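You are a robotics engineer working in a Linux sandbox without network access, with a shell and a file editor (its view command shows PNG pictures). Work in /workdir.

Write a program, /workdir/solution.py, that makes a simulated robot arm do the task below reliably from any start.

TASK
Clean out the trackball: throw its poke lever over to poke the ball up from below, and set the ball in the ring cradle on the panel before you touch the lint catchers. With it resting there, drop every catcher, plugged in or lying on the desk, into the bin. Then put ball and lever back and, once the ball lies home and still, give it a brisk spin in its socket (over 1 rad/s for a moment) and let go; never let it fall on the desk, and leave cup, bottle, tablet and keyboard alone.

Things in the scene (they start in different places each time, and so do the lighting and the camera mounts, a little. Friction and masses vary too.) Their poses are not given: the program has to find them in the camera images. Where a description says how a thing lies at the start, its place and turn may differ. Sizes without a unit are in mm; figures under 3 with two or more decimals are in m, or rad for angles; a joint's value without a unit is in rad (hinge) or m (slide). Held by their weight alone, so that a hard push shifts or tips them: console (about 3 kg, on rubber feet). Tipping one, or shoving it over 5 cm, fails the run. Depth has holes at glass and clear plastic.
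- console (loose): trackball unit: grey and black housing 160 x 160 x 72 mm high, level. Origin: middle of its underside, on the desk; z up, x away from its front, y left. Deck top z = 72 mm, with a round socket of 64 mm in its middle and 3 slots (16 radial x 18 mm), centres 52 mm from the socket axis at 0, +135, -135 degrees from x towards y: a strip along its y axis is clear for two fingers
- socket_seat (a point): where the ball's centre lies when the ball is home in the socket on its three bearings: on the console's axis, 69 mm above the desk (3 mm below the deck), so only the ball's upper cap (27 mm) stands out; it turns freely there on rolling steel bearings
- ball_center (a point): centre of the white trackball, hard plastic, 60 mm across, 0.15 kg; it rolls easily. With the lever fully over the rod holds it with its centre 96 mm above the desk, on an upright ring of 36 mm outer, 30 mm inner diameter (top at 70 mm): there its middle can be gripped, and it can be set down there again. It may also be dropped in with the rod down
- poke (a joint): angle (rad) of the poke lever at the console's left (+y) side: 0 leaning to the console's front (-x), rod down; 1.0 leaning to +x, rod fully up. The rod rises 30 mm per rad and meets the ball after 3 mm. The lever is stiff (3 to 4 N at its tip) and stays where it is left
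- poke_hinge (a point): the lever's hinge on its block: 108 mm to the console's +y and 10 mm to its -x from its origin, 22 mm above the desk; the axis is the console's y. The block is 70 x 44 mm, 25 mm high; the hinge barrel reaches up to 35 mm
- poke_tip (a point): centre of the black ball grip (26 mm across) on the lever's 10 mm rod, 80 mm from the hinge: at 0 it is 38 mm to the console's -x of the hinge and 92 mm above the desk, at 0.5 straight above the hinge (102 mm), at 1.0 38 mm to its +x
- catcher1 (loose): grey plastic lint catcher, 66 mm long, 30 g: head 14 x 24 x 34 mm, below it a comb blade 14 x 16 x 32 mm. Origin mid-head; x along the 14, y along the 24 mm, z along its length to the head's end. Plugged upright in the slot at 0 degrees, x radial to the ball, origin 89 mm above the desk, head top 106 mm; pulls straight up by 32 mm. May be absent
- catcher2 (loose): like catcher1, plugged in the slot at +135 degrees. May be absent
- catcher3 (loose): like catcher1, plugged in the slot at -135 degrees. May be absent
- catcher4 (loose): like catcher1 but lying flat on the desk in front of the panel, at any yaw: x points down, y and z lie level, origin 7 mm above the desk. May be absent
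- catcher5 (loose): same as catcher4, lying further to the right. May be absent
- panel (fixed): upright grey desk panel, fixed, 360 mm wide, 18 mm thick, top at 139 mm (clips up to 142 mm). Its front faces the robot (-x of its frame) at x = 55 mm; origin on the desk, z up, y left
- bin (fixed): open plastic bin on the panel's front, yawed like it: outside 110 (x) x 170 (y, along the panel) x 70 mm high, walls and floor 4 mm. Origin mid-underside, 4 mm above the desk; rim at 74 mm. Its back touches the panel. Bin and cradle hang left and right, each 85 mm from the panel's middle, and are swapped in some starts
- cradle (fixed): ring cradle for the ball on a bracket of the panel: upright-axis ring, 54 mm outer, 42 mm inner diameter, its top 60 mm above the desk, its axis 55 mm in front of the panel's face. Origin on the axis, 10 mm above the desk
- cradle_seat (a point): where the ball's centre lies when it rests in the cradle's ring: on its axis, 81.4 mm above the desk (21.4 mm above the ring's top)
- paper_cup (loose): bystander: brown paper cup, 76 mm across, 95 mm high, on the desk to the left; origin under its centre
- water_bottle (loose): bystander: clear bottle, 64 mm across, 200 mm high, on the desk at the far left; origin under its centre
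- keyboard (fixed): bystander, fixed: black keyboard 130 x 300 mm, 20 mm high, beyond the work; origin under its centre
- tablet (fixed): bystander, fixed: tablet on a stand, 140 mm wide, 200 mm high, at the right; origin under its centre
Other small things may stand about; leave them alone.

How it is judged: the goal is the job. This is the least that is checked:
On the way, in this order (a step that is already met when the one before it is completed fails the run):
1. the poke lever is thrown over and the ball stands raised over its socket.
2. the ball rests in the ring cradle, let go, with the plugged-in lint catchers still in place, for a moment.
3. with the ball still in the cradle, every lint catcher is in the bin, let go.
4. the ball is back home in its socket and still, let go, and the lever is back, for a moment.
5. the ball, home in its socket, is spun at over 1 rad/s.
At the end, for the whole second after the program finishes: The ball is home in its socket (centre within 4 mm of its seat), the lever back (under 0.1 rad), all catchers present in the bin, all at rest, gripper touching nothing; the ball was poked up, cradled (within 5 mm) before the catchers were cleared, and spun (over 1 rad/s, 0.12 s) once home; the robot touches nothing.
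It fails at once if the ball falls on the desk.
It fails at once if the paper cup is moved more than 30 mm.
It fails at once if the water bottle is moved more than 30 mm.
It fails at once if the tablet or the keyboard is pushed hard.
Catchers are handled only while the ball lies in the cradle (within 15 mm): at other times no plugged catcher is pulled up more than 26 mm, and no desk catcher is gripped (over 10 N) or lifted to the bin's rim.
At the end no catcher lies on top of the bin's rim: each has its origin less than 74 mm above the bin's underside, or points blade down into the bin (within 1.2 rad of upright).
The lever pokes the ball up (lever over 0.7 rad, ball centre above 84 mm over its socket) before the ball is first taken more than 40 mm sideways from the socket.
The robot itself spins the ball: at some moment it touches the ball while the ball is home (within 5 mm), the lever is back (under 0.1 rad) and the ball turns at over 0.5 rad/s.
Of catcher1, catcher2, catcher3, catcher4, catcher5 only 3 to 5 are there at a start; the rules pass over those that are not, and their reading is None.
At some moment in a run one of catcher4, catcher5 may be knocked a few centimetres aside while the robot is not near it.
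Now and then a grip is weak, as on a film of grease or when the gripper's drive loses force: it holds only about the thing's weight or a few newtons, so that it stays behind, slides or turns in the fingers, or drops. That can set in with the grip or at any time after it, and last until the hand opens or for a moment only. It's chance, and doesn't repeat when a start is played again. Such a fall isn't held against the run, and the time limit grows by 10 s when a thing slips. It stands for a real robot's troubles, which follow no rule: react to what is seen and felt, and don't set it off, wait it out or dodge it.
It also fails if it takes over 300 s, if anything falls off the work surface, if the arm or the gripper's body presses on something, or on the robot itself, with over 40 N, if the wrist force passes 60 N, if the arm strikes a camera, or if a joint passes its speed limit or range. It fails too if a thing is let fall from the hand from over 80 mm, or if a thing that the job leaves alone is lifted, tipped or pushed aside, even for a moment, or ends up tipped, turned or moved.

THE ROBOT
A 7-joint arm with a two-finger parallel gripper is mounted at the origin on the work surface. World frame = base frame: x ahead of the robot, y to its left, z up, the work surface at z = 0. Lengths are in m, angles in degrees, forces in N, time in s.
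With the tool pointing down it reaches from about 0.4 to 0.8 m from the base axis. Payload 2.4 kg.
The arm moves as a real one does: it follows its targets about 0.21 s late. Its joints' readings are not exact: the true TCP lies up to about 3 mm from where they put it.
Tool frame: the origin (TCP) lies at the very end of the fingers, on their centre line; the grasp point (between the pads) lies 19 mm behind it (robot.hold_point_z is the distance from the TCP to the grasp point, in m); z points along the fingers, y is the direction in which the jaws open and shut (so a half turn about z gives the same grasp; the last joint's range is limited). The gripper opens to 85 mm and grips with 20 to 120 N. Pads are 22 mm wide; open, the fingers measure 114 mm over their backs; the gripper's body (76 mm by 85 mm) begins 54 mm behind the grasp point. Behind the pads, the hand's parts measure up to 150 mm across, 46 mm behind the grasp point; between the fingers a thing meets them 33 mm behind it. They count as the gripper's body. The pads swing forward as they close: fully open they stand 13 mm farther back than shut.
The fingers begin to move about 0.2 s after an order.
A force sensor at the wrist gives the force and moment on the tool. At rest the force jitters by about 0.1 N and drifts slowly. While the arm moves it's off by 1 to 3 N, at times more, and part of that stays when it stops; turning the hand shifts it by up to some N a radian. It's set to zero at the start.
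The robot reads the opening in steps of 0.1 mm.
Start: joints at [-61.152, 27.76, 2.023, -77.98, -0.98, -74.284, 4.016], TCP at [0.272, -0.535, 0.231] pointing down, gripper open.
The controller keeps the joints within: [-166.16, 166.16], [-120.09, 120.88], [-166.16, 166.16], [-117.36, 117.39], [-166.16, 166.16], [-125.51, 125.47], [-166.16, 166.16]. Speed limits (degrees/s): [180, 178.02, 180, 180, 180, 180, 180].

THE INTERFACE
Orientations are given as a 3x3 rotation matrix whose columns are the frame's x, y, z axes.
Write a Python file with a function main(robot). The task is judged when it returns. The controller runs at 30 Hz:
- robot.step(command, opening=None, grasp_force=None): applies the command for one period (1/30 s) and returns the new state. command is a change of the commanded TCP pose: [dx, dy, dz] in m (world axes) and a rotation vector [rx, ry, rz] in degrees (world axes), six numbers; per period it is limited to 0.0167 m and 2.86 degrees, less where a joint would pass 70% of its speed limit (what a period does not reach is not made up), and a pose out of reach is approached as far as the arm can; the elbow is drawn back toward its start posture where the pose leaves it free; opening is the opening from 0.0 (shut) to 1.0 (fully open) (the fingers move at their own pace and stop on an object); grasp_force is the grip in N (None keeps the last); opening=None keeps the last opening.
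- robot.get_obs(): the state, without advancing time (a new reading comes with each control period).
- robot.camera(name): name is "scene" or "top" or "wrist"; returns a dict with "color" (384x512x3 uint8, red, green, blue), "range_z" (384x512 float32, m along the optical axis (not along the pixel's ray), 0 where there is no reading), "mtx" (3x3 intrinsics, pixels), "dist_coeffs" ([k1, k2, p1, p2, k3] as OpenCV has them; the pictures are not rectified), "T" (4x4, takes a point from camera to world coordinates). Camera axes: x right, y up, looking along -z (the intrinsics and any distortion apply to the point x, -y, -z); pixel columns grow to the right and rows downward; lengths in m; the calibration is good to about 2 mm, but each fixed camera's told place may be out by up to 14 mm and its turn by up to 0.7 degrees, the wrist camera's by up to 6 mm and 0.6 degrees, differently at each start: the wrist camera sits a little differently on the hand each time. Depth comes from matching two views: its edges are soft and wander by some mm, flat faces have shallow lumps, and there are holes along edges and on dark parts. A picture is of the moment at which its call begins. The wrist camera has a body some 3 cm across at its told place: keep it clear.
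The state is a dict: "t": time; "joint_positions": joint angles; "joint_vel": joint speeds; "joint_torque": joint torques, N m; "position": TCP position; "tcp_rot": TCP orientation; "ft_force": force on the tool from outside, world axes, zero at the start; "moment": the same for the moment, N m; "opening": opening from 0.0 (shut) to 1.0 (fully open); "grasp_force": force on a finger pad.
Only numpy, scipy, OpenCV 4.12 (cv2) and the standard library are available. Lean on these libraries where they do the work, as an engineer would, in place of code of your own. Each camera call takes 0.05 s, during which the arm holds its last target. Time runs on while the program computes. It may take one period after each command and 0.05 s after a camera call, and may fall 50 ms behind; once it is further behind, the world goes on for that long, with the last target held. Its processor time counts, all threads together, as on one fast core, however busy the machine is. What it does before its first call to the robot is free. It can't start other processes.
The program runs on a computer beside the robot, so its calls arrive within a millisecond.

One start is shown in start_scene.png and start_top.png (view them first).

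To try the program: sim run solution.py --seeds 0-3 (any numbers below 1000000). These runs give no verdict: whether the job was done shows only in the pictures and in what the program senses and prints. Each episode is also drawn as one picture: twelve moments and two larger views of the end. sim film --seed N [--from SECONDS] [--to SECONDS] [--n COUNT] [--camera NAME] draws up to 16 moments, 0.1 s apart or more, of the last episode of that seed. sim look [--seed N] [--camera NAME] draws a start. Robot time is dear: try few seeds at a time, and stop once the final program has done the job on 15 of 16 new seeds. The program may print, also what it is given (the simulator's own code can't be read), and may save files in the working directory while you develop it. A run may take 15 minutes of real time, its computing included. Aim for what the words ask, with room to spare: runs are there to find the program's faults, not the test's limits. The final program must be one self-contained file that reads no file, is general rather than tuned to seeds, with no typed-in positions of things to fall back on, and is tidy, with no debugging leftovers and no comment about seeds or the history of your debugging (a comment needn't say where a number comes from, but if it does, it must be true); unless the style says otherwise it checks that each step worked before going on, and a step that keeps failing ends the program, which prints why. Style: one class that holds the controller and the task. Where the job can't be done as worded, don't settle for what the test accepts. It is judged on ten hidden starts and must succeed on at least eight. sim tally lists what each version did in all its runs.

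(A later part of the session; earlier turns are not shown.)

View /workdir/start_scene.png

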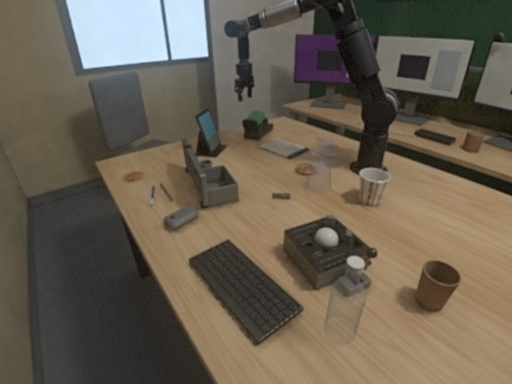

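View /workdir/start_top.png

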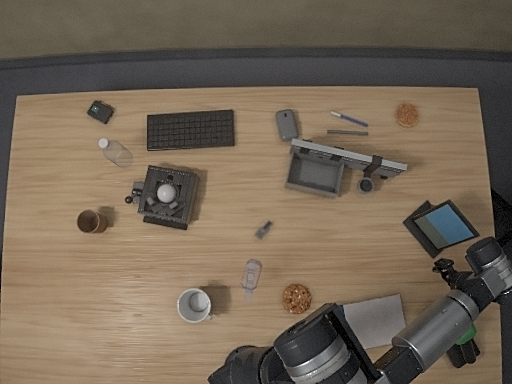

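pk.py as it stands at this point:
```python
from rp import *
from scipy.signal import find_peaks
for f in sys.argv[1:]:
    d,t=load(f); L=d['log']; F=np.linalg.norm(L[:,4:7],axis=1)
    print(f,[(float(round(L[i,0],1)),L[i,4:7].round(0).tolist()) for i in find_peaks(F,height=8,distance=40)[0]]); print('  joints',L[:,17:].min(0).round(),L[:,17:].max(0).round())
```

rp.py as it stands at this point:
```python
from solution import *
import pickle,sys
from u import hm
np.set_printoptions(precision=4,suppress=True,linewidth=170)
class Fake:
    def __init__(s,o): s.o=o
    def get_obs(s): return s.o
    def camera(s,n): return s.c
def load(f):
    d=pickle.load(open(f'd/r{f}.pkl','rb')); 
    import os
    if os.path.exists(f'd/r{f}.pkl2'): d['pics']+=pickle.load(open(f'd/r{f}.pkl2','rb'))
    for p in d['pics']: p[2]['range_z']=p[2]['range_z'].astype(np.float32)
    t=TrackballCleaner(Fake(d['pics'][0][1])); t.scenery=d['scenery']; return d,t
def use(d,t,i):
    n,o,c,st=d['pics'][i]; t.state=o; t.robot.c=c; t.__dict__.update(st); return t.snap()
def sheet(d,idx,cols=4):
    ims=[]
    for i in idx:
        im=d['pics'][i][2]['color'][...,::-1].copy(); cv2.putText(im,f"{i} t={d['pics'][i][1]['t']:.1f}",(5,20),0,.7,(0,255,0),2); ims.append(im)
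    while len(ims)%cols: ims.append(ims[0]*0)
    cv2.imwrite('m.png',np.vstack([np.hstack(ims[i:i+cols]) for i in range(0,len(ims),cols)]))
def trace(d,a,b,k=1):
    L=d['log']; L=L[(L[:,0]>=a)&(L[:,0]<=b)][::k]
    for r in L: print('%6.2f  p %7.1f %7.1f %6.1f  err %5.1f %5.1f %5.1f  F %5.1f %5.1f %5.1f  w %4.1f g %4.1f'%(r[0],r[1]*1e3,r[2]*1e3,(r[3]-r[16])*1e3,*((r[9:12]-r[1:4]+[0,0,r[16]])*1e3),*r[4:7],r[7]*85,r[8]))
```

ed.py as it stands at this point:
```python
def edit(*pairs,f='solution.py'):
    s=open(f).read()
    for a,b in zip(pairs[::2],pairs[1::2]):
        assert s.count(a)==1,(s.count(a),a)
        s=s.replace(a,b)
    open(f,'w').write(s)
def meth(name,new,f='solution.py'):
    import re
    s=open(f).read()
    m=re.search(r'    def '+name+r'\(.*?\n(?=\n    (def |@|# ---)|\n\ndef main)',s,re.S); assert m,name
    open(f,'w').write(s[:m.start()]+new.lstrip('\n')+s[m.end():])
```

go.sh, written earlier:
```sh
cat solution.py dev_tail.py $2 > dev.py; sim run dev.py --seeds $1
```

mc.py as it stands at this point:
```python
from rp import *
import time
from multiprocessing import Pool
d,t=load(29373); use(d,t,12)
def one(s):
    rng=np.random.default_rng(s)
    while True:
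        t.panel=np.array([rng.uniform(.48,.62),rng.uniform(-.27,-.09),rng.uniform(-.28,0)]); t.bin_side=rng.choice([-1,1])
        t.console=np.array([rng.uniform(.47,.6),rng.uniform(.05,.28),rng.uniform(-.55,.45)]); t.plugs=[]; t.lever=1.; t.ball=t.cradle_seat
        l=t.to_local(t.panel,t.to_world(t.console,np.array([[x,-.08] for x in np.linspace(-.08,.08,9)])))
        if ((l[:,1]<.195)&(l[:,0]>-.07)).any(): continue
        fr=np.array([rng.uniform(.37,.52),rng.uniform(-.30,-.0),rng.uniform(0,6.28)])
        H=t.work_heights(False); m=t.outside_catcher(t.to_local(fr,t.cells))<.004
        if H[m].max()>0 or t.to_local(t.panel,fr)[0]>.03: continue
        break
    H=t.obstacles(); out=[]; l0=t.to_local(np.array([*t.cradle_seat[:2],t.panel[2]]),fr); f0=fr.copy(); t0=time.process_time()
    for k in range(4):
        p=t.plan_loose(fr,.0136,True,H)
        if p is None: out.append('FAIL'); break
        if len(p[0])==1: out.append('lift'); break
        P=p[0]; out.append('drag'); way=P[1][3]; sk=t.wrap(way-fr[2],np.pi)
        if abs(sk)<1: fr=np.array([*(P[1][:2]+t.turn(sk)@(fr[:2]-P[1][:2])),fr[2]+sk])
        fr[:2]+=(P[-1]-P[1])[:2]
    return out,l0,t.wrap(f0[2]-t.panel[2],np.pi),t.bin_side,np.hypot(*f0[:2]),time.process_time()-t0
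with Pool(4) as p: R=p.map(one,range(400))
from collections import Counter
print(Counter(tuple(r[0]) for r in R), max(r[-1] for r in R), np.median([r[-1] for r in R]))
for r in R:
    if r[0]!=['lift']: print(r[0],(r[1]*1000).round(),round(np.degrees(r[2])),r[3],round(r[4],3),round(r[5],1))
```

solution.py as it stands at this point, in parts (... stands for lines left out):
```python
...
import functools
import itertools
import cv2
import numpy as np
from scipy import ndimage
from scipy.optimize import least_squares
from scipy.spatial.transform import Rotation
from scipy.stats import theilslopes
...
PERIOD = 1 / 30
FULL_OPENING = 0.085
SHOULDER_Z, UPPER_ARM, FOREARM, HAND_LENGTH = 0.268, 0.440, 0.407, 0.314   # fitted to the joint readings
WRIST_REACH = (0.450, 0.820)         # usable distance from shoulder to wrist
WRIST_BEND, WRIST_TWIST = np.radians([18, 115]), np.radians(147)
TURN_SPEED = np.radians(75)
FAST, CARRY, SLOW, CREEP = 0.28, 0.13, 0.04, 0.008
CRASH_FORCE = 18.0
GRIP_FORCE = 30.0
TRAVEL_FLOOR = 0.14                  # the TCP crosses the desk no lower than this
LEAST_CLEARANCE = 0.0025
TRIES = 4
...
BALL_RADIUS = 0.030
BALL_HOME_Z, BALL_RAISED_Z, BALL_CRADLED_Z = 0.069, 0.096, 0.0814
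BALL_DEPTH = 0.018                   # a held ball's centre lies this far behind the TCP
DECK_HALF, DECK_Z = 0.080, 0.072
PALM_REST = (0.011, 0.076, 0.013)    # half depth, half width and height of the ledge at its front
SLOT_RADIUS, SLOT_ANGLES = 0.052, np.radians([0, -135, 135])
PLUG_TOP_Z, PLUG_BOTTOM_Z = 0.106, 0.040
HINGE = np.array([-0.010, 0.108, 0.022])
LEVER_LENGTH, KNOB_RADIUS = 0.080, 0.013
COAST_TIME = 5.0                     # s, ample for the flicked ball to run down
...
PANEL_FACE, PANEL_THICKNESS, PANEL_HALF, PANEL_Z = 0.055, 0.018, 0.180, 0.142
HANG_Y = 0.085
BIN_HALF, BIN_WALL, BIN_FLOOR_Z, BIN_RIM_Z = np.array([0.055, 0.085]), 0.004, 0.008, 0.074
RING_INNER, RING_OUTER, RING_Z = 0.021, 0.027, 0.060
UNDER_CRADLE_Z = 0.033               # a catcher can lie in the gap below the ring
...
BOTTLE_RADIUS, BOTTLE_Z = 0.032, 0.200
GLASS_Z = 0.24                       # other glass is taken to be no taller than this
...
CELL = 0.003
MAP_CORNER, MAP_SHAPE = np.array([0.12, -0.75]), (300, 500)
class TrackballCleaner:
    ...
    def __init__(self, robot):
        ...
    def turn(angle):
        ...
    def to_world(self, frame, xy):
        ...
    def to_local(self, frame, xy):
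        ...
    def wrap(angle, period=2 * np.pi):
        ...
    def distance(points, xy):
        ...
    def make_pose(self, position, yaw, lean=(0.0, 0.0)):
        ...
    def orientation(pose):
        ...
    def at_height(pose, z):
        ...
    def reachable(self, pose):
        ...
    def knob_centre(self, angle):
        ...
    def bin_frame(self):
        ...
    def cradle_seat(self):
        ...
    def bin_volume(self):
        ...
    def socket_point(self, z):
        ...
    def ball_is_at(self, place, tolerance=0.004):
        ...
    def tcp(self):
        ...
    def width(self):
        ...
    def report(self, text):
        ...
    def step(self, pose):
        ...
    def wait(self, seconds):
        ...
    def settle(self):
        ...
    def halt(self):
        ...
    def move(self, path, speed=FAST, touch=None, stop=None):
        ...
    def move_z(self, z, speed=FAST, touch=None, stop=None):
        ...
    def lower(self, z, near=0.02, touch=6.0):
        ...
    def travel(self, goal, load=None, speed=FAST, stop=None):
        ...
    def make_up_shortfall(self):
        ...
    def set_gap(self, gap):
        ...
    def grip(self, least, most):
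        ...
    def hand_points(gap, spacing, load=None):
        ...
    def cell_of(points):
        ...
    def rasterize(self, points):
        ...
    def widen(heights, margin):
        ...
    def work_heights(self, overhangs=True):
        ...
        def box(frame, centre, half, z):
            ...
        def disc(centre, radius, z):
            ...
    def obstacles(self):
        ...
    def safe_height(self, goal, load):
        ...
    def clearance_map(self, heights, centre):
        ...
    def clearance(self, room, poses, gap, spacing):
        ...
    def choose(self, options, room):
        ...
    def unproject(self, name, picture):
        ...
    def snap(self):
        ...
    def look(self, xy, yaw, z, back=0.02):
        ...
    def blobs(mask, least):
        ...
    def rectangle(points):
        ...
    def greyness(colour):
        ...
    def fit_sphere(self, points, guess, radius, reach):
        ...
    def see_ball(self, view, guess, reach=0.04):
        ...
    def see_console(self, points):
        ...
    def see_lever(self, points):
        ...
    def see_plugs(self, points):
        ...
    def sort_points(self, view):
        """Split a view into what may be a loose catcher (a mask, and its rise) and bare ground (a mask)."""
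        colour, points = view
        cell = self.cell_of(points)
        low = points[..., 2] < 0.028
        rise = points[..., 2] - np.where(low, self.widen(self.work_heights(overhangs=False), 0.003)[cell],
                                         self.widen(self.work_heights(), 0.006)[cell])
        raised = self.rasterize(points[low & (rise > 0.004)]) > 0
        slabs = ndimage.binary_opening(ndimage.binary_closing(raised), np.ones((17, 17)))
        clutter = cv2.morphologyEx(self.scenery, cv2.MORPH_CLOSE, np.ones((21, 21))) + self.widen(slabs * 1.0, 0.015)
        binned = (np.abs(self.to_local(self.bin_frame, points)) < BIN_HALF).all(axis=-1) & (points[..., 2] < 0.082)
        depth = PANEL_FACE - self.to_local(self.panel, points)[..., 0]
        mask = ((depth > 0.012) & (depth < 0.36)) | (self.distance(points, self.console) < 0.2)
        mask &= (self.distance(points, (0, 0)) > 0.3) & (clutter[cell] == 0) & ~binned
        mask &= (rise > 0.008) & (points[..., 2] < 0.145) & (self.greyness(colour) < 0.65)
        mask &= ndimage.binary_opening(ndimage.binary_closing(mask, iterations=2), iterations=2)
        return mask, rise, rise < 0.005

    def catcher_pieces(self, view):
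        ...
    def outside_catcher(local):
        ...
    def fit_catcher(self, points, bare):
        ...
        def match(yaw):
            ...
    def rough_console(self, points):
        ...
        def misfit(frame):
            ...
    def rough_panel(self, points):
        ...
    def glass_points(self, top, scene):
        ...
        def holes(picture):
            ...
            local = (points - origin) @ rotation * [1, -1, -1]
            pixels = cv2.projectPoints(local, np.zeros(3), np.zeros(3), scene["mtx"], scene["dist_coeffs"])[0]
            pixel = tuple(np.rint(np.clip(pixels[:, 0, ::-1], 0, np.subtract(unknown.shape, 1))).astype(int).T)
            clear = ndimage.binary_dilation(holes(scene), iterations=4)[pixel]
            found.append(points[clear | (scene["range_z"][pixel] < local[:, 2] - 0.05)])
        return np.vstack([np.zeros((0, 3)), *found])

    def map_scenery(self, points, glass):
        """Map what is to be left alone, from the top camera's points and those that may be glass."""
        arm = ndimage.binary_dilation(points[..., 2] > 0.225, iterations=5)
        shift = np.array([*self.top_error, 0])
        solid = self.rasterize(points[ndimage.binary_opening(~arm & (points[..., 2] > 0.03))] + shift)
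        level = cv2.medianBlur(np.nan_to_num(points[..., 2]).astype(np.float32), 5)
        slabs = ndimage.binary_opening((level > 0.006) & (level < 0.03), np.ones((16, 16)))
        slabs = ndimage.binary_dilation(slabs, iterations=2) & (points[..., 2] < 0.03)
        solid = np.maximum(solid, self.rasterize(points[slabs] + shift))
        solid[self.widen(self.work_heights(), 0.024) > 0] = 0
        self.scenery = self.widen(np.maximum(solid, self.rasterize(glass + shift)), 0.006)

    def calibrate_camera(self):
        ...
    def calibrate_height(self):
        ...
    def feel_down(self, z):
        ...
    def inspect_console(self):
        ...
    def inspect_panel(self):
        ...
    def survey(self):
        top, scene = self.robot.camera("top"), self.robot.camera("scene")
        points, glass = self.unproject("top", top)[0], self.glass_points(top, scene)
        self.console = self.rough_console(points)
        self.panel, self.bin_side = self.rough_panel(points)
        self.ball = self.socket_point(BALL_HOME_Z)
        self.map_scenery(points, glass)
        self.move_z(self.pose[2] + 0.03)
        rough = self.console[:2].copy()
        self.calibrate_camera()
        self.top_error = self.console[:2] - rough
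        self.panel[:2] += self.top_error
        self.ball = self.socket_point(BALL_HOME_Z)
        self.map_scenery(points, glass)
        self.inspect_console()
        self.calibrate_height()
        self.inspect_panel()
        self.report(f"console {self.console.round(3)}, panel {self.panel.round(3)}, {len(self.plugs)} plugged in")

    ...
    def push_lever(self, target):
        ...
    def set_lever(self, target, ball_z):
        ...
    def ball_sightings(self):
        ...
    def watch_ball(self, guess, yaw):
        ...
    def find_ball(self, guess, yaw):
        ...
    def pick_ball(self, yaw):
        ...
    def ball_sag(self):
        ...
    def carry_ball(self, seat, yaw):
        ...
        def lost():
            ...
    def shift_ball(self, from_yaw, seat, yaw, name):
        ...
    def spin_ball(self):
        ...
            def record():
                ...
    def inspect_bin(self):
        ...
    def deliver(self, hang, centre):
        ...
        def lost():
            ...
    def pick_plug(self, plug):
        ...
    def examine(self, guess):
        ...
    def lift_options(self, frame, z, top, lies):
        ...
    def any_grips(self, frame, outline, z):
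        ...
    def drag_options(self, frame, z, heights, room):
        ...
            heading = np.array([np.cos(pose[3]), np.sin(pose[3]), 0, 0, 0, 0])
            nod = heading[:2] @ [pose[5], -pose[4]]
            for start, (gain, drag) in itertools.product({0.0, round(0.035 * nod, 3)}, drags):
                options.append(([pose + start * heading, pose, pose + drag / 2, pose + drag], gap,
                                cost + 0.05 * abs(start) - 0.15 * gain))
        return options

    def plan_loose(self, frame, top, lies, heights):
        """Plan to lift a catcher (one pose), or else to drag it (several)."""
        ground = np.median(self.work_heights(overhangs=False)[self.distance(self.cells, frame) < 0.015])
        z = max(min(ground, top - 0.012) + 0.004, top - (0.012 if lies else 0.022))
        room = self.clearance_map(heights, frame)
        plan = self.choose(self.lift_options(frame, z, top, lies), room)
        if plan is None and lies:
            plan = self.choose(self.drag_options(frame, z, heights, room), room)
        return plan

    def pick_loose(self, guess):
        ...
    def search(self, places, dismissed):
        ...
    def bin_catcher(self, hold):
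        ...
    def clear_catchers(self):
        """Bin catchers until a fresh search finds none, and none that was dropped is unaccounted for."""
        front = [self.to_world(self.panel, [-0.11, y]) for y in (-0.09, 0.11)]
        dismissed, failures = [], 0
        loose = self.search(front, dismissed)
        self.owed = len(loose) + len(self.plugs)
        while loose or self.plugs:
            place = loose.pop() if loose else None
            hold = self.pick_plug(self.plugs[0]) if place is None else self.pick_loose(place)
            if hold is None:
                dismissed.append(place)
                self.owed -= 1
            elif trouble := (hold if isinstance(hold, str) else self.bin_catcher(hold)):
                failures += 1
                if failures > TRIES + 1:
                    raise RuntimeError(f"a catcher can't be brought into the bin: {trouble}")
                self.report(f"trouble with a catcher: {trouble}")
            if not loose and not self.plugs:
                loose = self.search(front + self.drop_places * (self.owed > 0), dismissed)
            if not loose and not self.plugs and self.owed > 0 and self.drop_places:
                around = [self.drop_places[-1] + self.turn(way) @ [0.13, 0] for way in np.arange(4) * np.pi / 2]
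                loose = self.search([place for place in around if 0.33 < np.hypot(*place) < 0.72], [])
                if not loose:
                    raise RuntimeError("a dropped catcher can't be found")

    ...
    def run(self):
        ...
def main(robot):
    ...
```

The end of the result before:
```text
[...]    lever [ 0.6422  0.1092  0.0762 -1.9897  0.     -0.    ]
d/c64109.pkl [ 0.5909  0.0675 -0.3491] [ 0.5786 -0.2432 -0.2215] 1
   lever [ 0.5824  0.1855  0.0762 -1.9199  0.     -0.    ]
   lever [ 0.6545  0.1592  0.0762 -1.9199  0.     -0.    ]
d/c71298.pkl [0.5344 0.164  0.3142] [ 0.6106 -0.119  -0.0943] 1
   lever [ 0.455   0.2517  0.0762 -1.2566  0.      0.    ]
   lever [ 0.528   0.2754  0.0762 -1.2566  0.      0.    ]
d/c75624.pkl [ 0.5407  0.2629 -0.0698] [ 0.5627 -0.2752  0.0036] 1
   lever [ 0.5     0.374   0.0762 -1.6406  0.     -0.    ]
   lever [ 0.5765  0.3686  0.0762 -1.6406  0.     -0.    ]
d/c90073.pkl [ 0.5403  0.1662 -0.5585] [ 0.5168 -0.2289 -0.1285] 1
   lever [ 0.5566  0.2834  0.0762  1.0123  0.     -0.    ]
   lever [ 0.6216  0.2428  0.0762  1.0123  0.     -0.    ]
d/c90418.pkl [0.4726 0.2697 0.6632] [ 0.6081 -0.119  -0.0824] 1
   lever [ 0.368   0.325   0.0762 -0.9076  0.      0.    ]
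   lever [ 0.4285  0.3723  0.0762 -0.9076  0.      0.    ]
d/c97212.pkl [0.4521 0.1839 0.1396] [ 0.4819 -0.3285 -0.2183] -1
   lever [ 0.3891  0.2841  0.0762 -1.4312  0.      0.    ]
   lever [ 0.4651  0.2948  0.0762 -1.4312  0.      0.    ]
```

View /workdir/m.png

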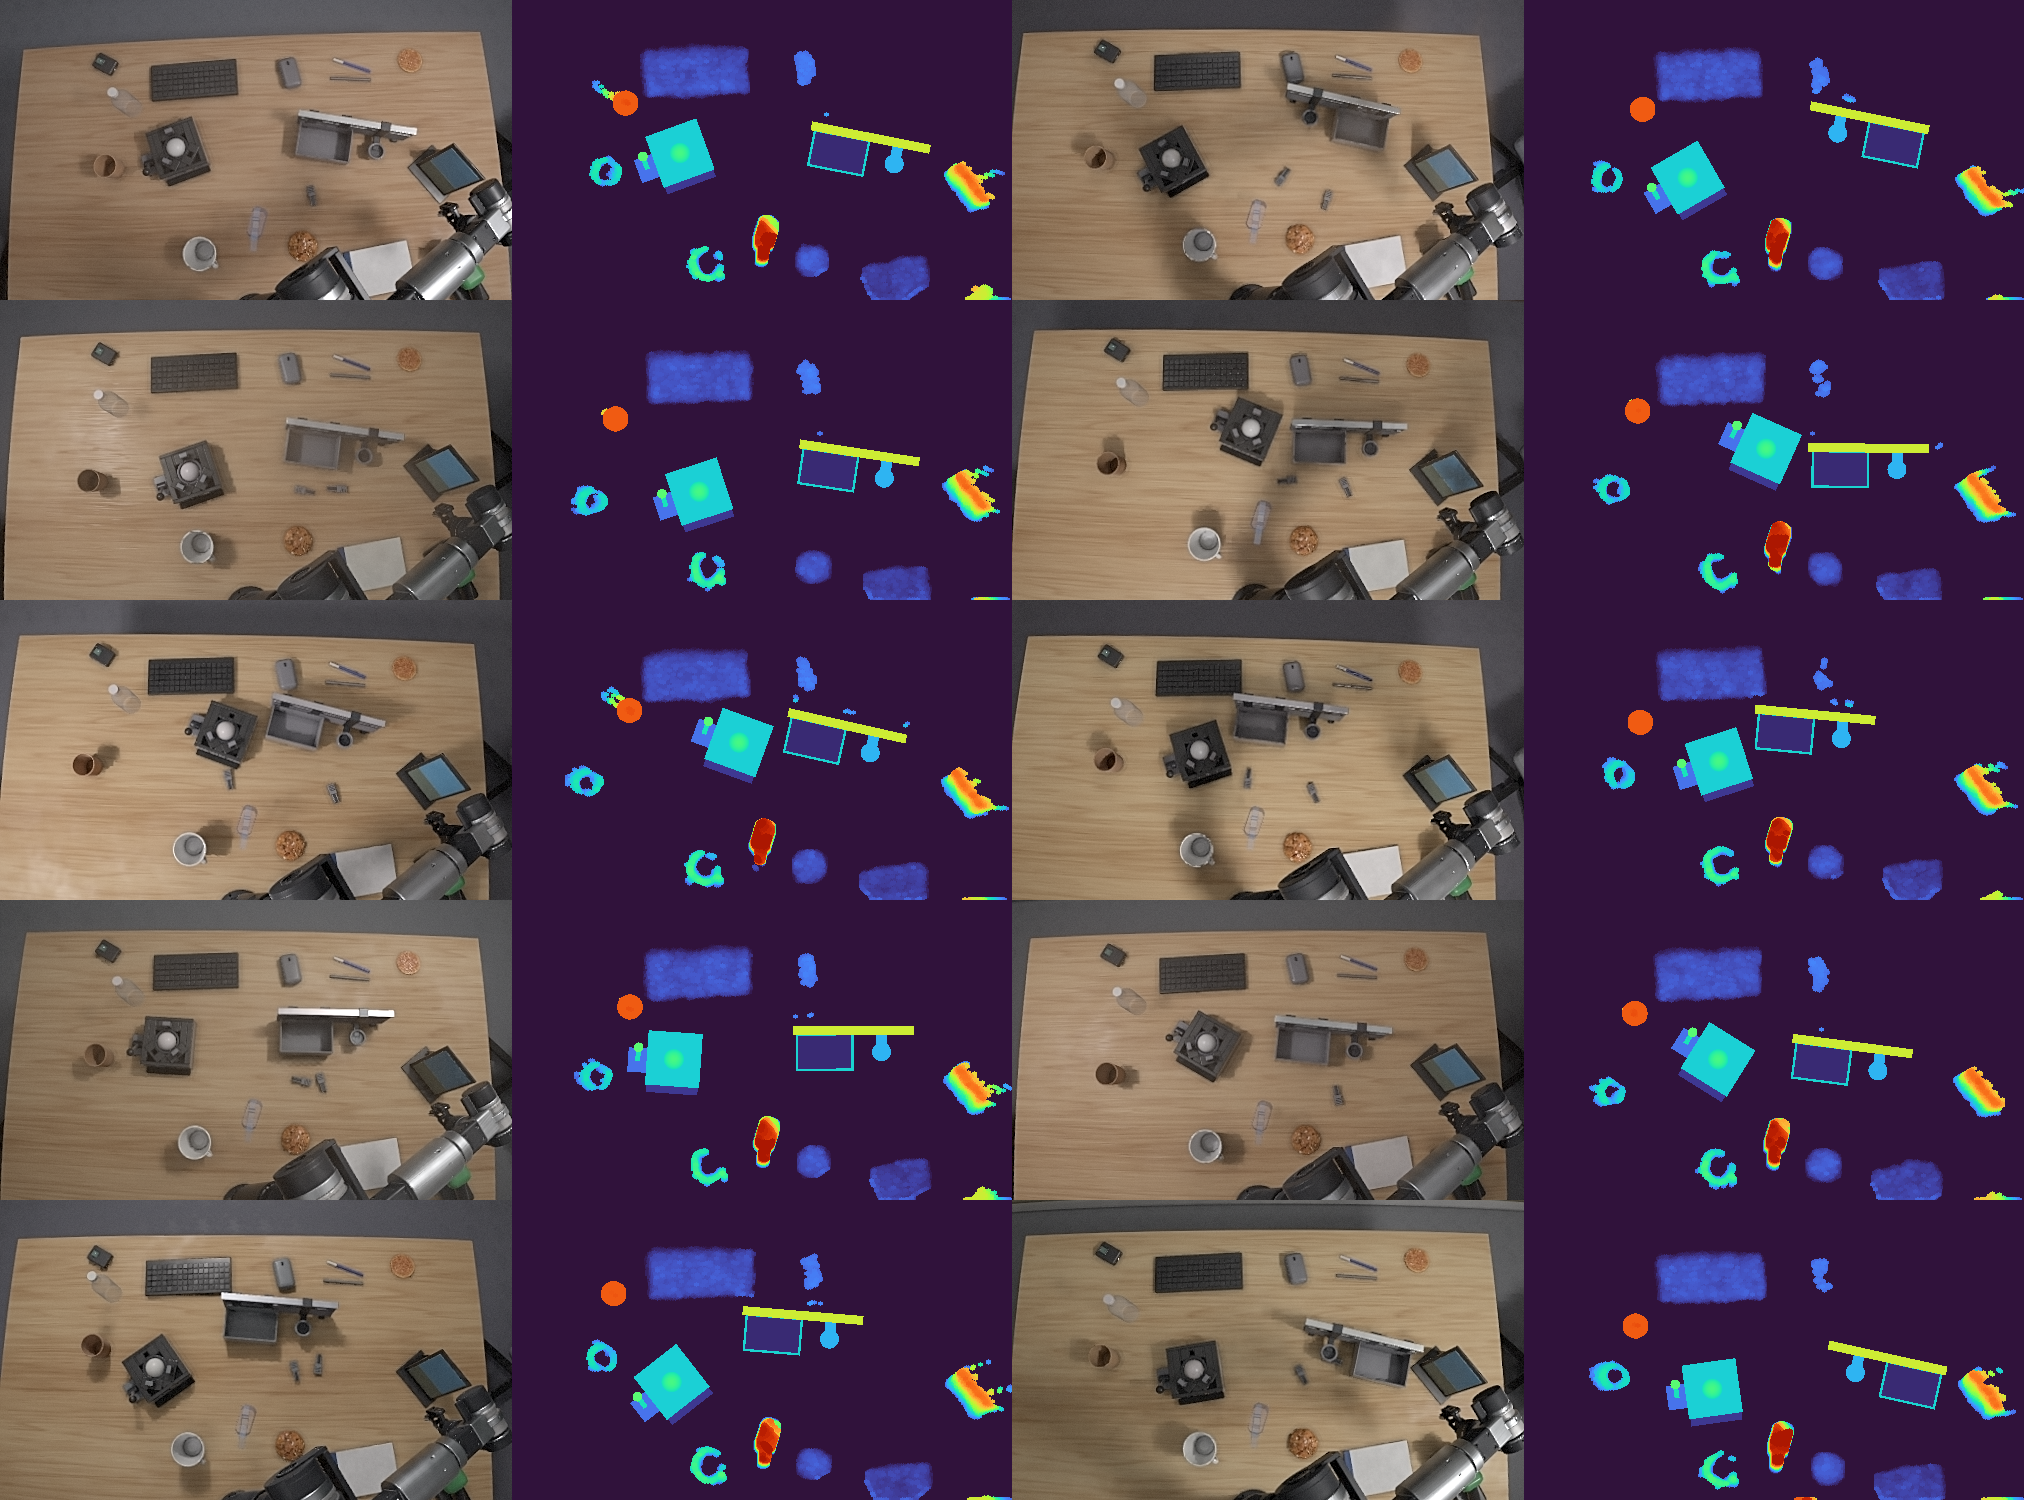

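```bash
cd /workdir; rm d/r*; sh go.sh 50,51,100,101 | grep -v 'plan (7'
```

```text
seed 50: ran (92.12 s, 6.52 s of it while the program computed)
  peaks (forces smoothed over 0.04 s; joint_speed as a share of its limit): {'wrist_N': 7.27, 'joint_speed': 0.41}
  printed:
    [  18.2 s] console [0.457 0.184 0.156], panel [ 0.489 -0.322 -0.25 ], 2 plugged in
    [  29.7 s] lever at 1.00, ball at 96 mm
    [  29.7 s]    plan (1, [0.457, 0.184, 0.078, 0.152, 0.0, 0.0], 0.078)
    [  43.7 s] the ball rests in the cradle
    [  56.5 s]    plan (1, [0.198, -0.601, 0.111, 0.384, -0.158, -0.064], 0.08)
    [  60.8 s] poor grip: 0 mm, 0 N
    [  63.8 s]    plan (1, [0.202, -0.608, 0.111, 0.62, 0.138, 0.099], 0.08)
    [  68.4 s] poor grip: 0 mm, 0 N
    [  71.6 s]    plan (1, [0.206, -0.607, 0.111, 0.367, 0.159, 0.061], 0.08)
    [  75.9 s] poor grip: 0 mm, 0 N
    [  79.0 s]    plan (1, [0.199, -0.603, 0.111, 0.384, -0.158, -0.064], 0.08)
    [  83.3 s] poor grip: 0 mm, 0 N
    [  84.7 s] trouble with a catcher: it can't be gripped
    Traceback (most recent call last):
      File "/workdir/dev.py", line 1243, in main
        t.run()
        ~~~~~^^
      File "/workdir/dev.py", line 1206, in run
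        self.clear_catchers()
        ~~~~~~~~~~~~~~~~~~~^^
      File "/workdir/dev.py", line 1183, in clear_catchers
        hold = self.pick_plug(self.plugs[0]) if place is None else self.pick_loose(place)
                                                                   ~~~~~~~~~~~~~~~^^^^^^^
      File "/workdir/dev.py", line 1123, in pick_loose
        plan = self.plan_loose(*seen)
      File "/workdir/dev.py", line 1108, in plan_loose
        plan = self.choose(self.lift_options(frame, z, top, lies), room)
                           ~~~~~~~~~~~~~~~~~^^^^^^^^^^^^^^^^^^^^^
      File "/workdir/dev.py", line 1043, in lift_options
        holds += [(np.pi / 2, 0.0, 0.080, 0.004)] * lies
                 ~~~~~~~~~~~~~~~~~~~~~~~~~~~~~~~~~^~~~~~
    TypeError: can't multiply sequence by non-int of type 'numpy.bool'
    
    d/r97212.pkl height_error -0.0003 mount [-0.0003  0.0033] top [ 0.0065 -0.0002]
seed 51: ran (149.4 s, 5.57 s of it while the program computed)
  peaks (forces smoothed over 0.04 s; joint_speed as a share of its limit): {'wrist_N': 11.23, 'joint_speed': 0.47}
  printed:
    [  16.9 s] console [ 0.59   0.057 -0.339], panel [ 0.588 -0.249 -0.237], 2 plugged in
    [  28.4 s] lever at 1.00, ball at 95 mm
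    [  28.4 s]    plan (1, [0.589, 0.057, 0.077, -0.334, 0.0, 0.0], 0.078)
    [  41.9 s] the ball rests in the cradle
    [  51.2 s]    plan (1, [0.4, -0.299, 0.004, 0.332, 0.0, 0.0], 0.042)
    [  64.0 s] a catcher is in the bin (18 ml more)
    [  65.8 s]    plan (1, [0.442, 0.049, 0.007, 0.227, 0.166, 0.038], 0.042)
    [  78.7 s] a catcher is in the bin (16 ml more)
    [  78.7 s]    plan (1, [0.543, 0.035, 0.082, -1.12, 0.0, 0.0], 0.03)
    [  90.8 s] a catcher is in the bin (17 ml more)
    [  90.8 s]    plan (1, [0.567, 0.104, 0.082, 0.451, 0.0, 0.0], 0.03)
    [ 102.6 s] a catcher is in the bin (15 ml more)
    [ 111.1 s]    plan (1, [0.567, -0.332, 0.063, -0.237, 0.0, 0.0], 0.078)
    [ 124.7 s] the ball rests on the rod
    [ 135.6 s] lever at -0.00, ball at 69 mm
    [ 142.1 s] ball spun: 0.23 s over 1.3 rad/s, at most 2.7 rad/s
    [ 148.1 s] done
    d/r64109.pkl height_error -0.0003 mount [-0.001  -0.0012] top [-0.0006 -0.0115]
seed 100: ran (143.93 s, 5.57 s of it while the program computed)
  peaks (forces smoothed over 0.04 s; joint_speed as a share of its limit): {'wrist_N': 13.58, 'joint_speed': 0.51}
  printed:
    [  16.6 s] console [ 0.591  0.159 -0.249], panel [ 0.632 -0.141 -0.181], 2 plugged in
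    [  27.5 s] lever at 1.02, ball at 96 mm
    [  27.5 s]    plan (1, [0.591, 0.158, 0.078, -0.239, 0.0, 0.0], 0.078)
    [  39.7 s] the ball rests in the cradle
    [  47.9 s]    plan (1, [0.517, -0.046, 0.004, 0.017, 0.0, 0.0], 0.042)
    [  59.6 s] a catcher is in the bin (18 ml more)
    [  61.1 s]    plan (1, [0.498, -0.235, 0.004, -0.689, 0.0, 0.0], 0.042)
    [  72.6 s] a catcher is in the bin (18 ml more)
    [  72.6 s]    plan (1, [0.641, 0.146, 0.082, 1.322, 0.0, 0.0], 0.03)
    [  86.2 s] a catcher is in the bin (17 ml more)
    [  86.2 s]    plan (1, [0.546, 0.132, 0.082, -1.034, 0.0, 0.0], 0.03)
    [  99.3 s] a catcher is in the bin (18 ml more)
    [ 106.9 s]    plan (1, [0.646, -0.058, 0.063, -0.181, 0.0, 0.0], 0.078)
    [ 119.1 s] the ball rests on the rod
    [ 130.1 s] lever at 0.02, ball at 69 mm
    [ 136.6 s] ball spun: 0.23 s over 1.3 rad/s, at most 2.6 rad/s
    [ 142.6 s] done
    d/r41683.pkl height_error -0.0003 mount [ 0.004  -0.0012] top [0.0002 0.0098]
seed 101: ran (141.59 s, 4.89 s of it while the program computed)
  peaks (forces smoothed over 0.04 s; joint_speed as a share of its limit): {'wrist_N': 12.36, 'joint_speed': 0.55}
  printed:
    [  18.9 s] console [0.429 0.245 0.022], panel [ 0.522 -0.11  -0.18 ], 2 plugged in
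    [  30.5 s] lever at 0.98, ball at 95 mm
    [  30.5 s]    plan (1, [0.429, 0.245, 0.077, 0.023, 0.0, 0.0], 0.078)
    [  44.5 s] the ball rests in the cradle
    [  55.1 s]    plan (1, [0.421, -0.166, 0.004, 0.262, 0.0, 0.0], 0.042)
    [  67.5 s] a catcher is in the bin (19 ml more)
    [  67.5 s]    plan (1, [0.481, 0.246, 0.082, -1.553, 0.0, 0.0], 0.03)
    [  80.1 s] a catcher is in the bin (17 ml more)
    [  80.1 s]    plan (1, [0.391, 0.281, 0.082, 0.803, 0.0, 0.0], 0.03)
    [  93.8 s] a catcher is in the bin (19 ml more)
    [ 102.8 s]    plan (1, [0.506, -0.193, 0.063, -0.18, 0.0, 0.0], 0.078)
    [ 116.8 s] the ball rests on the rod
    [ 127.5 s] lever at 0.02, ball at 69 mm
    [ 134.1 s] ball spun: 0.23 s over 1.3 rad/s, at most 2.6 rad/s
    [ 140.3 s] done
    d/r10855.pkl height_error -0.0005 mount [0.0016 0.0003] top [ 0.0044 -0.0059]
seed 50 drawn, picture: /workdir/pics/film_25_50.png
seed 51 drawn, picture: /workdir/pics/film_25_51.png
seed 100 drawn, picture: /workdir/pics/film_25_100.png
seed 101 drawn, picture: /workdir/pics/film_25_101.png
4 run
```

```bash
cd /workdir; python3 pk.py 97212 64109 41683 10855; python3 -c "
from rp import *
d,t=load(97212); n=len(d['pics']); sheet(d,[12,13,14,16,17,n-3,n-2,n-1])
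for i in range(11,n):
    print(i,[(p.mean(0),len(p)) for p in t.catcher_pieces(use(d,t,i))])
"
```

View /workdir/m.png

```text
97212 []
  joints [ -72.   -9.  -39. -113.   -8.  -82. -100.] [ 44.  45.  20. -65.  13. -47. 119.]
64109 [(55.7, [-0.0, 1.0, 14.0]), (70.2, [-0.0, -1.0, 13.0]), (83.2, [-3.0, 1.0, 9.0])]
  joints [ -61.    6.  -14. -113.  -11.  -78.  -64.] [ 25.  45.  24. -68.  15. -39. 130.]
41683 [(52.1, [1.0, 3.0, 13.0]), (65.4, [1.0, 2.0, 15.0])]
  joints [ -61.   11.  -10. -108.  -12.  -78.  -64.] [ 34.  47.  26. -63.   7. -41. 134.]
10855 [(42.4, [-6.0, 0.0, 7.0]), (59.9, [-2.0, -3.0, 11.0]), (72.2, [-2.0, -0.0, 10.0]), (106.5, [-5.0, 0.0, 12.0]), (133.0, [-3.0, -3.0, 7.0])]
  joints [ -61.   -4.  -22. -115.   -4.  -78.  -68.] [ 51.  35.  24. -76.   9. -36. 134.]
11 [(array([ 0.4477, -0.1558,  0.0137]), 907), (array([ 0.4867, -0.2686,  0.0129]), 415)]
12 [(array([ 0.4481, -0.1567,  0.0135]), 835), (array([ 0.488 , -0.2667,  0.0133]), 507), (array([ 0.1908, -0.5706,  0.1132]), 170)]
13 [(array([ 0.447 , -0.1547,  0.0138]), 803), (array([ 0.4824, -0.2807,  0.013 ]), 135)]
14 []
15 [(array([ 0.2013, -0.6028,  0.1154]), 6219), (array([ 0.1322, -0.6528,  0.1349]), 1016)]
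16 [(array([ 0.2032, -0.6054,  0.1152]), 6100), (array([ 0.1319, -0.6585,  0.1356]), 495)]
17 [(array([ 0.2034, -0.6056,  0.1153]), 5943), (array([ 0.132 , -0.6605,  0.1359]), 363)]
18 [(array([ 0.2035, -0.6056,  0.1153]), 5846), (array([ 0.1328, -0.6602,  0.1357]), 459)]
19 [(array([ 0.4477, -0.1562,  0.0135]), 1163), (array([ 0.4873, -0.2674,  0.0129]), 633)]
20 [(array([ 0.4477, -0.1544,  0.0137]), 1110)]
21 [(array([ 0.4462, -0.1541,  0.0137]), 1077)]
```

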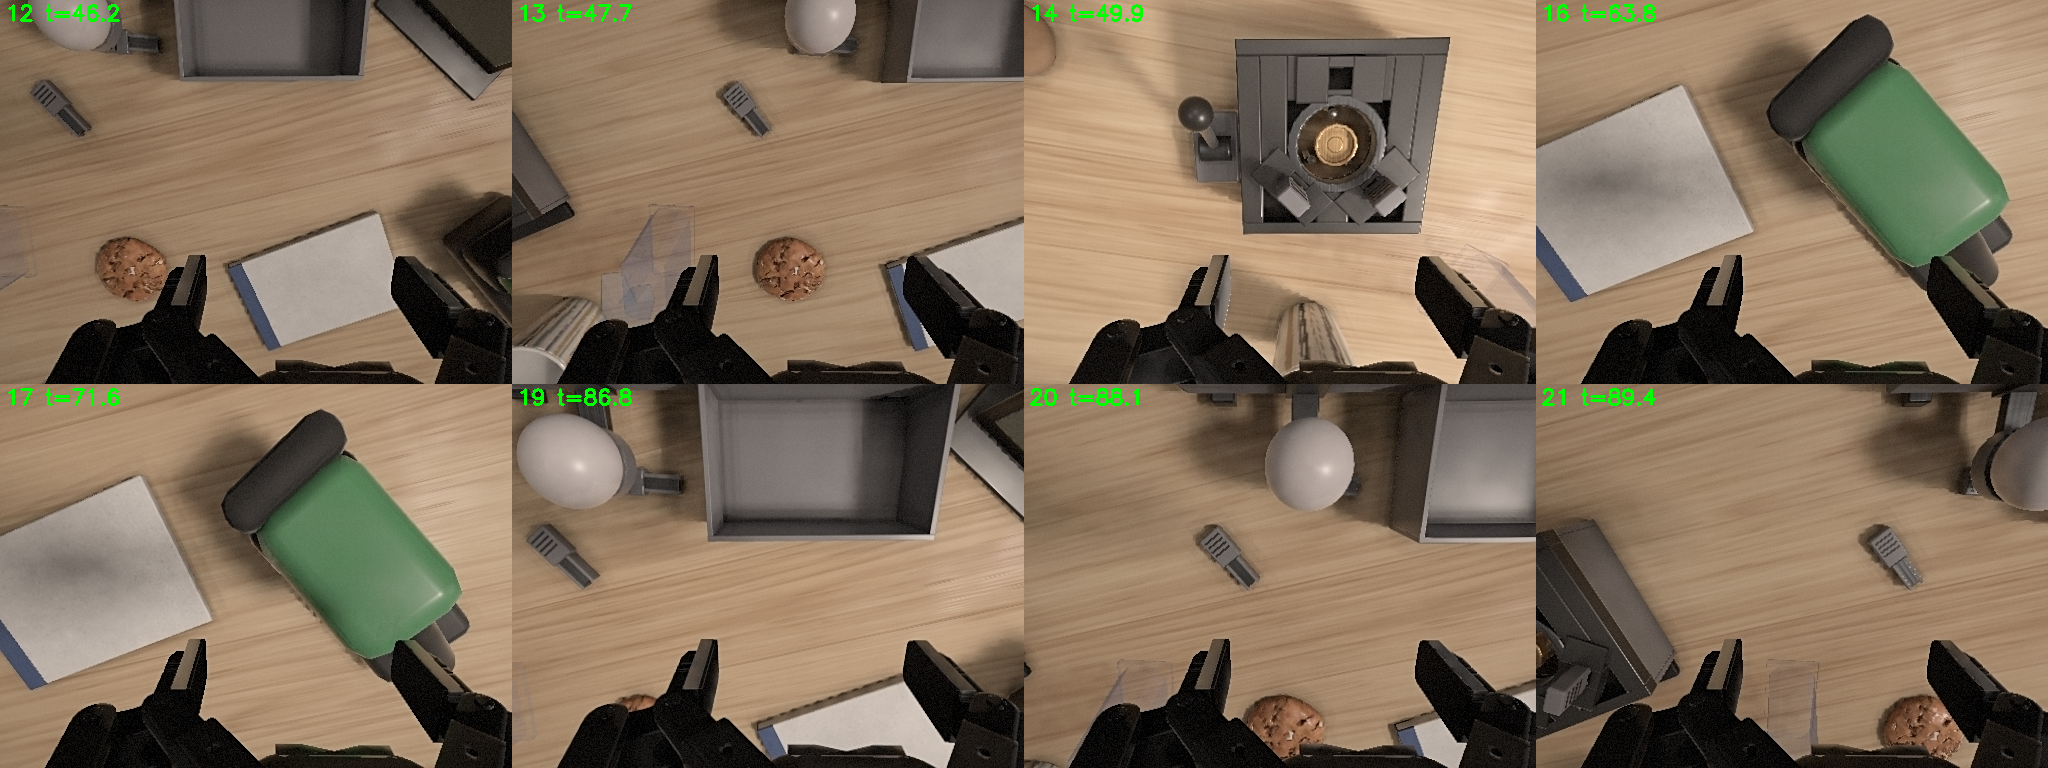

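```bash
cd /workdir; cat > e11.py <<'E'
from ed import *
meth('map_scenery','''
    def map_scenery(self, glass, points, later=None):
        """Map what is to be left alone, from the points that may be glass and the top camera's points.

        A later top view, with the arm elsewhere, fills in what the arm hides in the first.
        """
        def under_arm(view):
            return ndimage.binary_dilation(view[..., 2] > 0.225, iterations=5)

        hidden = under_arm(points)
        if later is not None:
            points = np.where(hidden[..., None], later, points)
            hidden &= under_arm(later)
        level = cv2.medianBlur(np.nan_to_num(points[..., 2]).astype(np.float32), 5)
        slabs = ndimage.binary_opening((level > 0.006) & (level < 0.03), np.ones((16, 16)))
        slabs = ndimage.binary_dilation(slabs, iterations=2) & (points[..., 2] < 0.03)
        tall = ndimage.binary_opening(~hidden & (points[..., 2] > 0.03))
        shift = np.array([*self.top_error, 0])
        solid = self.rasterize(points[slabs | tall] + shift)
        solid[self.widen(self.work_heights(), 0.024) > 0] = 0
        self.scenery = self.widen(np.maximum(solid, self.rasterize(glass + shift)), 0.006)
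''')
edit('''        self.map_scenery(points, glass)
        self.move_z''','''        self.map_scenery(glass, points)
        self.move_z''',
'''        self.map_scenery(points, glass)
''','''        self.map_scenery(glass, points, self.unproject("top", self.robot.camera("top"))[0])
''',
'''        depth = PANEL_FACE - self.to_local(self.panel, points)[..., 0]
        mask = ((depth > 0.012) & (depth < 0.36)) | (self.distance(points, self.console) < 0.2)
''','''        ahead, aside = np.moveaxis(self.to_local(self.panel, points) - [PANEL_FACE, 0], -1, 0)
        mask = (ahead < -0.012) & (ahead > -0.36) & (np.abs(aside) < 0.36) & low
        for place in [self.console, self.bin_frame, *self.drop_places]:
            mask |= (self.distance(points, place) < 0.2) & ((ahead < -0.012) | (np.abs(aside) > PANEL_HALF + 0.01))
''',
'''        holds += [(np.pi / 2, 0.0, 0.080, 0.004)] * lies
''','''        if lies:
            holds.append((np.pi / 2, 0.0, 0.080, 0.004))
''','loose.pop() if loose','loose.pop(0) if loose')
edit('''    def plan_loose(self''','''    def push_options(self, frame, z):
        """Ways to push a lying catcher along its length with shut fingers, away from bin and panel."""
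        outward = self.turn(self.panel[2]) @ [-1, -self.bin_side]
        way = frame[2] + np.pi * (self.turn(frame[2])[:, 0] @ outward < 0)
        ahead = np.array([np.cos(way), np.sin(way), 0, 0, 0, 0])
        options = []
        for twist, side, nod, roll, stroke in itertools.product(
                np.radians(np.arange(0, 360, 22.5)), (0, -0.009, 0.009), (0, -0.18, -0.36, -0.54), (0, -0.2, 0.2),
                (0.010, 0.016, 0.024, 0.036)):
            front = 0.011 * abs(np.cos(twist)) + 0.012 * abs(np.sin(twist))
            place = self.to_world([*frame[:2], way], [-0.033 - front, side])
            pose = self.make_pose([*place, z + 0.010 * np.hypot(nod, roll)], way + twist, self.turn(way) @ [roll, nod])
            options.append(([pose - 0.006 * ahead, pose + stroke / 2 * ahead, pose + stroke * ahead], 0.0,
                            0.002 * np.hypot(nod, roll) + 0.1 * abs(side) + 0.001 * abs(np.sin(twist)) - 0.5 * stroke))
        return options

    def plan_loose(self''',
'''            plan = self.choose(self.drag_options(frame, z, heights, room), room)
''','''            plan = (self.choose(self.drag_options(frame, z, heights, room), room)
                    or self.choose(self.push_options(frame, z), room))
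''')
edit("        P=p[0]; out.append('drag')","        if p[1]==0: out.append('push%d'%(1000*np.linalg.norm(p[0][-1]-p[0][0])-6)); fr[:2]+=(p[0][-1]-p[0][1])[:2]*2-0*p[0][0][:2]; continue\n        P=p[0]; out.append('drag')",
"load(29373); use(d,t,12)","load(41683); use(d,t,12)","range(400)","range(800)","if r[0]!=['lift']","if 'FAIL' in r[0] or r[0][0][0]=='p'",f='mc.py')
E
python3 e11.py; OMP_NUM_THREADS=1 python3 mc.py; python3 -c "
from rp import *
d,t=load(97212); V=iter([19,20,21]); use(d,t,19); t.look=lambda *a,**k: use(d,t,next(V))
s=t.examine(np.array([.487,-.268])); print(s[0],t.to_local(np.array([*t.cradle_seat[:2],t.panel[2]]),s[0]),s[0][2]-t.panel[2],s[1:3]); print(t.plan_loose(*s))
for i in range(11,19):
    print(i,[(p.mean(0),len(p)) for p in t.catcher_pieces(use(d,t,i))])
"
```

```text
Counter({('lift',): 753, ('drag', 'lift'): 30, ('FAIL',): 15, ('push10', 'FAIL'): 1, ('drag', 'drag', 'lift'): 1}) 1.1507211930000008 0.11309737350000015
['FAIL'] [-7. 22.] 18 1 0.53 0.6
['FAIL'] [-12.  10.] 29 1 0.535 0.6
['FAIL'] [-12. -32.] -50 -1 0.485 0.6
['push10', 'FAIL'] [ 7. 17.] -47 1 0.597 1.2
['FAIL'] [-15.  -1.] 78 1 0.579 0.6
['FAIL'] [ 1. 17.] 83 -1 0.504 0.6
['FAIL'] [-10.   2.] -57 1 0.55 0.6
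['FAIL'] [ -7. -44.] 58 -1 0.542 0.6
['FAIL'] [ -3. -28.] 26 -1 0.508 0.6
['FAIL'] [ 4. 16.] 58 1 0.552 0.6
['FAIL'] [-40. -60.] 13 -1 0.5 0.6
['FAIL'] [ 14. -49.] -51 -1 0.531 0.6
['FAIL'] [ 12. 289.] -36 1 0.507 0.6
['FAIL'] [-12.  14.] 49 -1 0.503 0.6
['FAIL'] [-5. 10.] 3 1 0.537 0.6
['FAIL'] [-11.  -4.] -75 1 0.547 0.6
[ 0.4873 -0.2569  4.66  ] [-0.0175 -0.0222] 4.909680975993222 (np.float64(0.013384563389105686), np.True_)
(array([[ 0.4848, -0.2779,  0.0084,  1.0996,  0.0834, -0.2108],
       [ 0.4848, -0.2779,  0.0084,  1.0996,  0.0834, -0.2108],
       [ 0.4558, -0.2701,  0.0084,  1.0996,  0.0834, -0.2108],
       [ 0.4268, -0.2624,  0.0084,  1.0996,  0.0834, -0.2108]]), np.float64(0.04))
11 [(array([ 0.4477, -0.1558,  0.0137]), 907), (array([ 0.4867, -0.2686,  0.0129]), 415)]
12 [(array([ 0.4481, -0.1567,  0.0135]), 835), (array([ 0.488 , -0.2667,  0.0133]), 507)]
13 [(array([ 0.447 , -0.1547,  0.0138]), 803), (array([ 0.4824, -0.2807,  0.013 ]), 135)]
14 []
15 []
16 []
17 []
18 []
```

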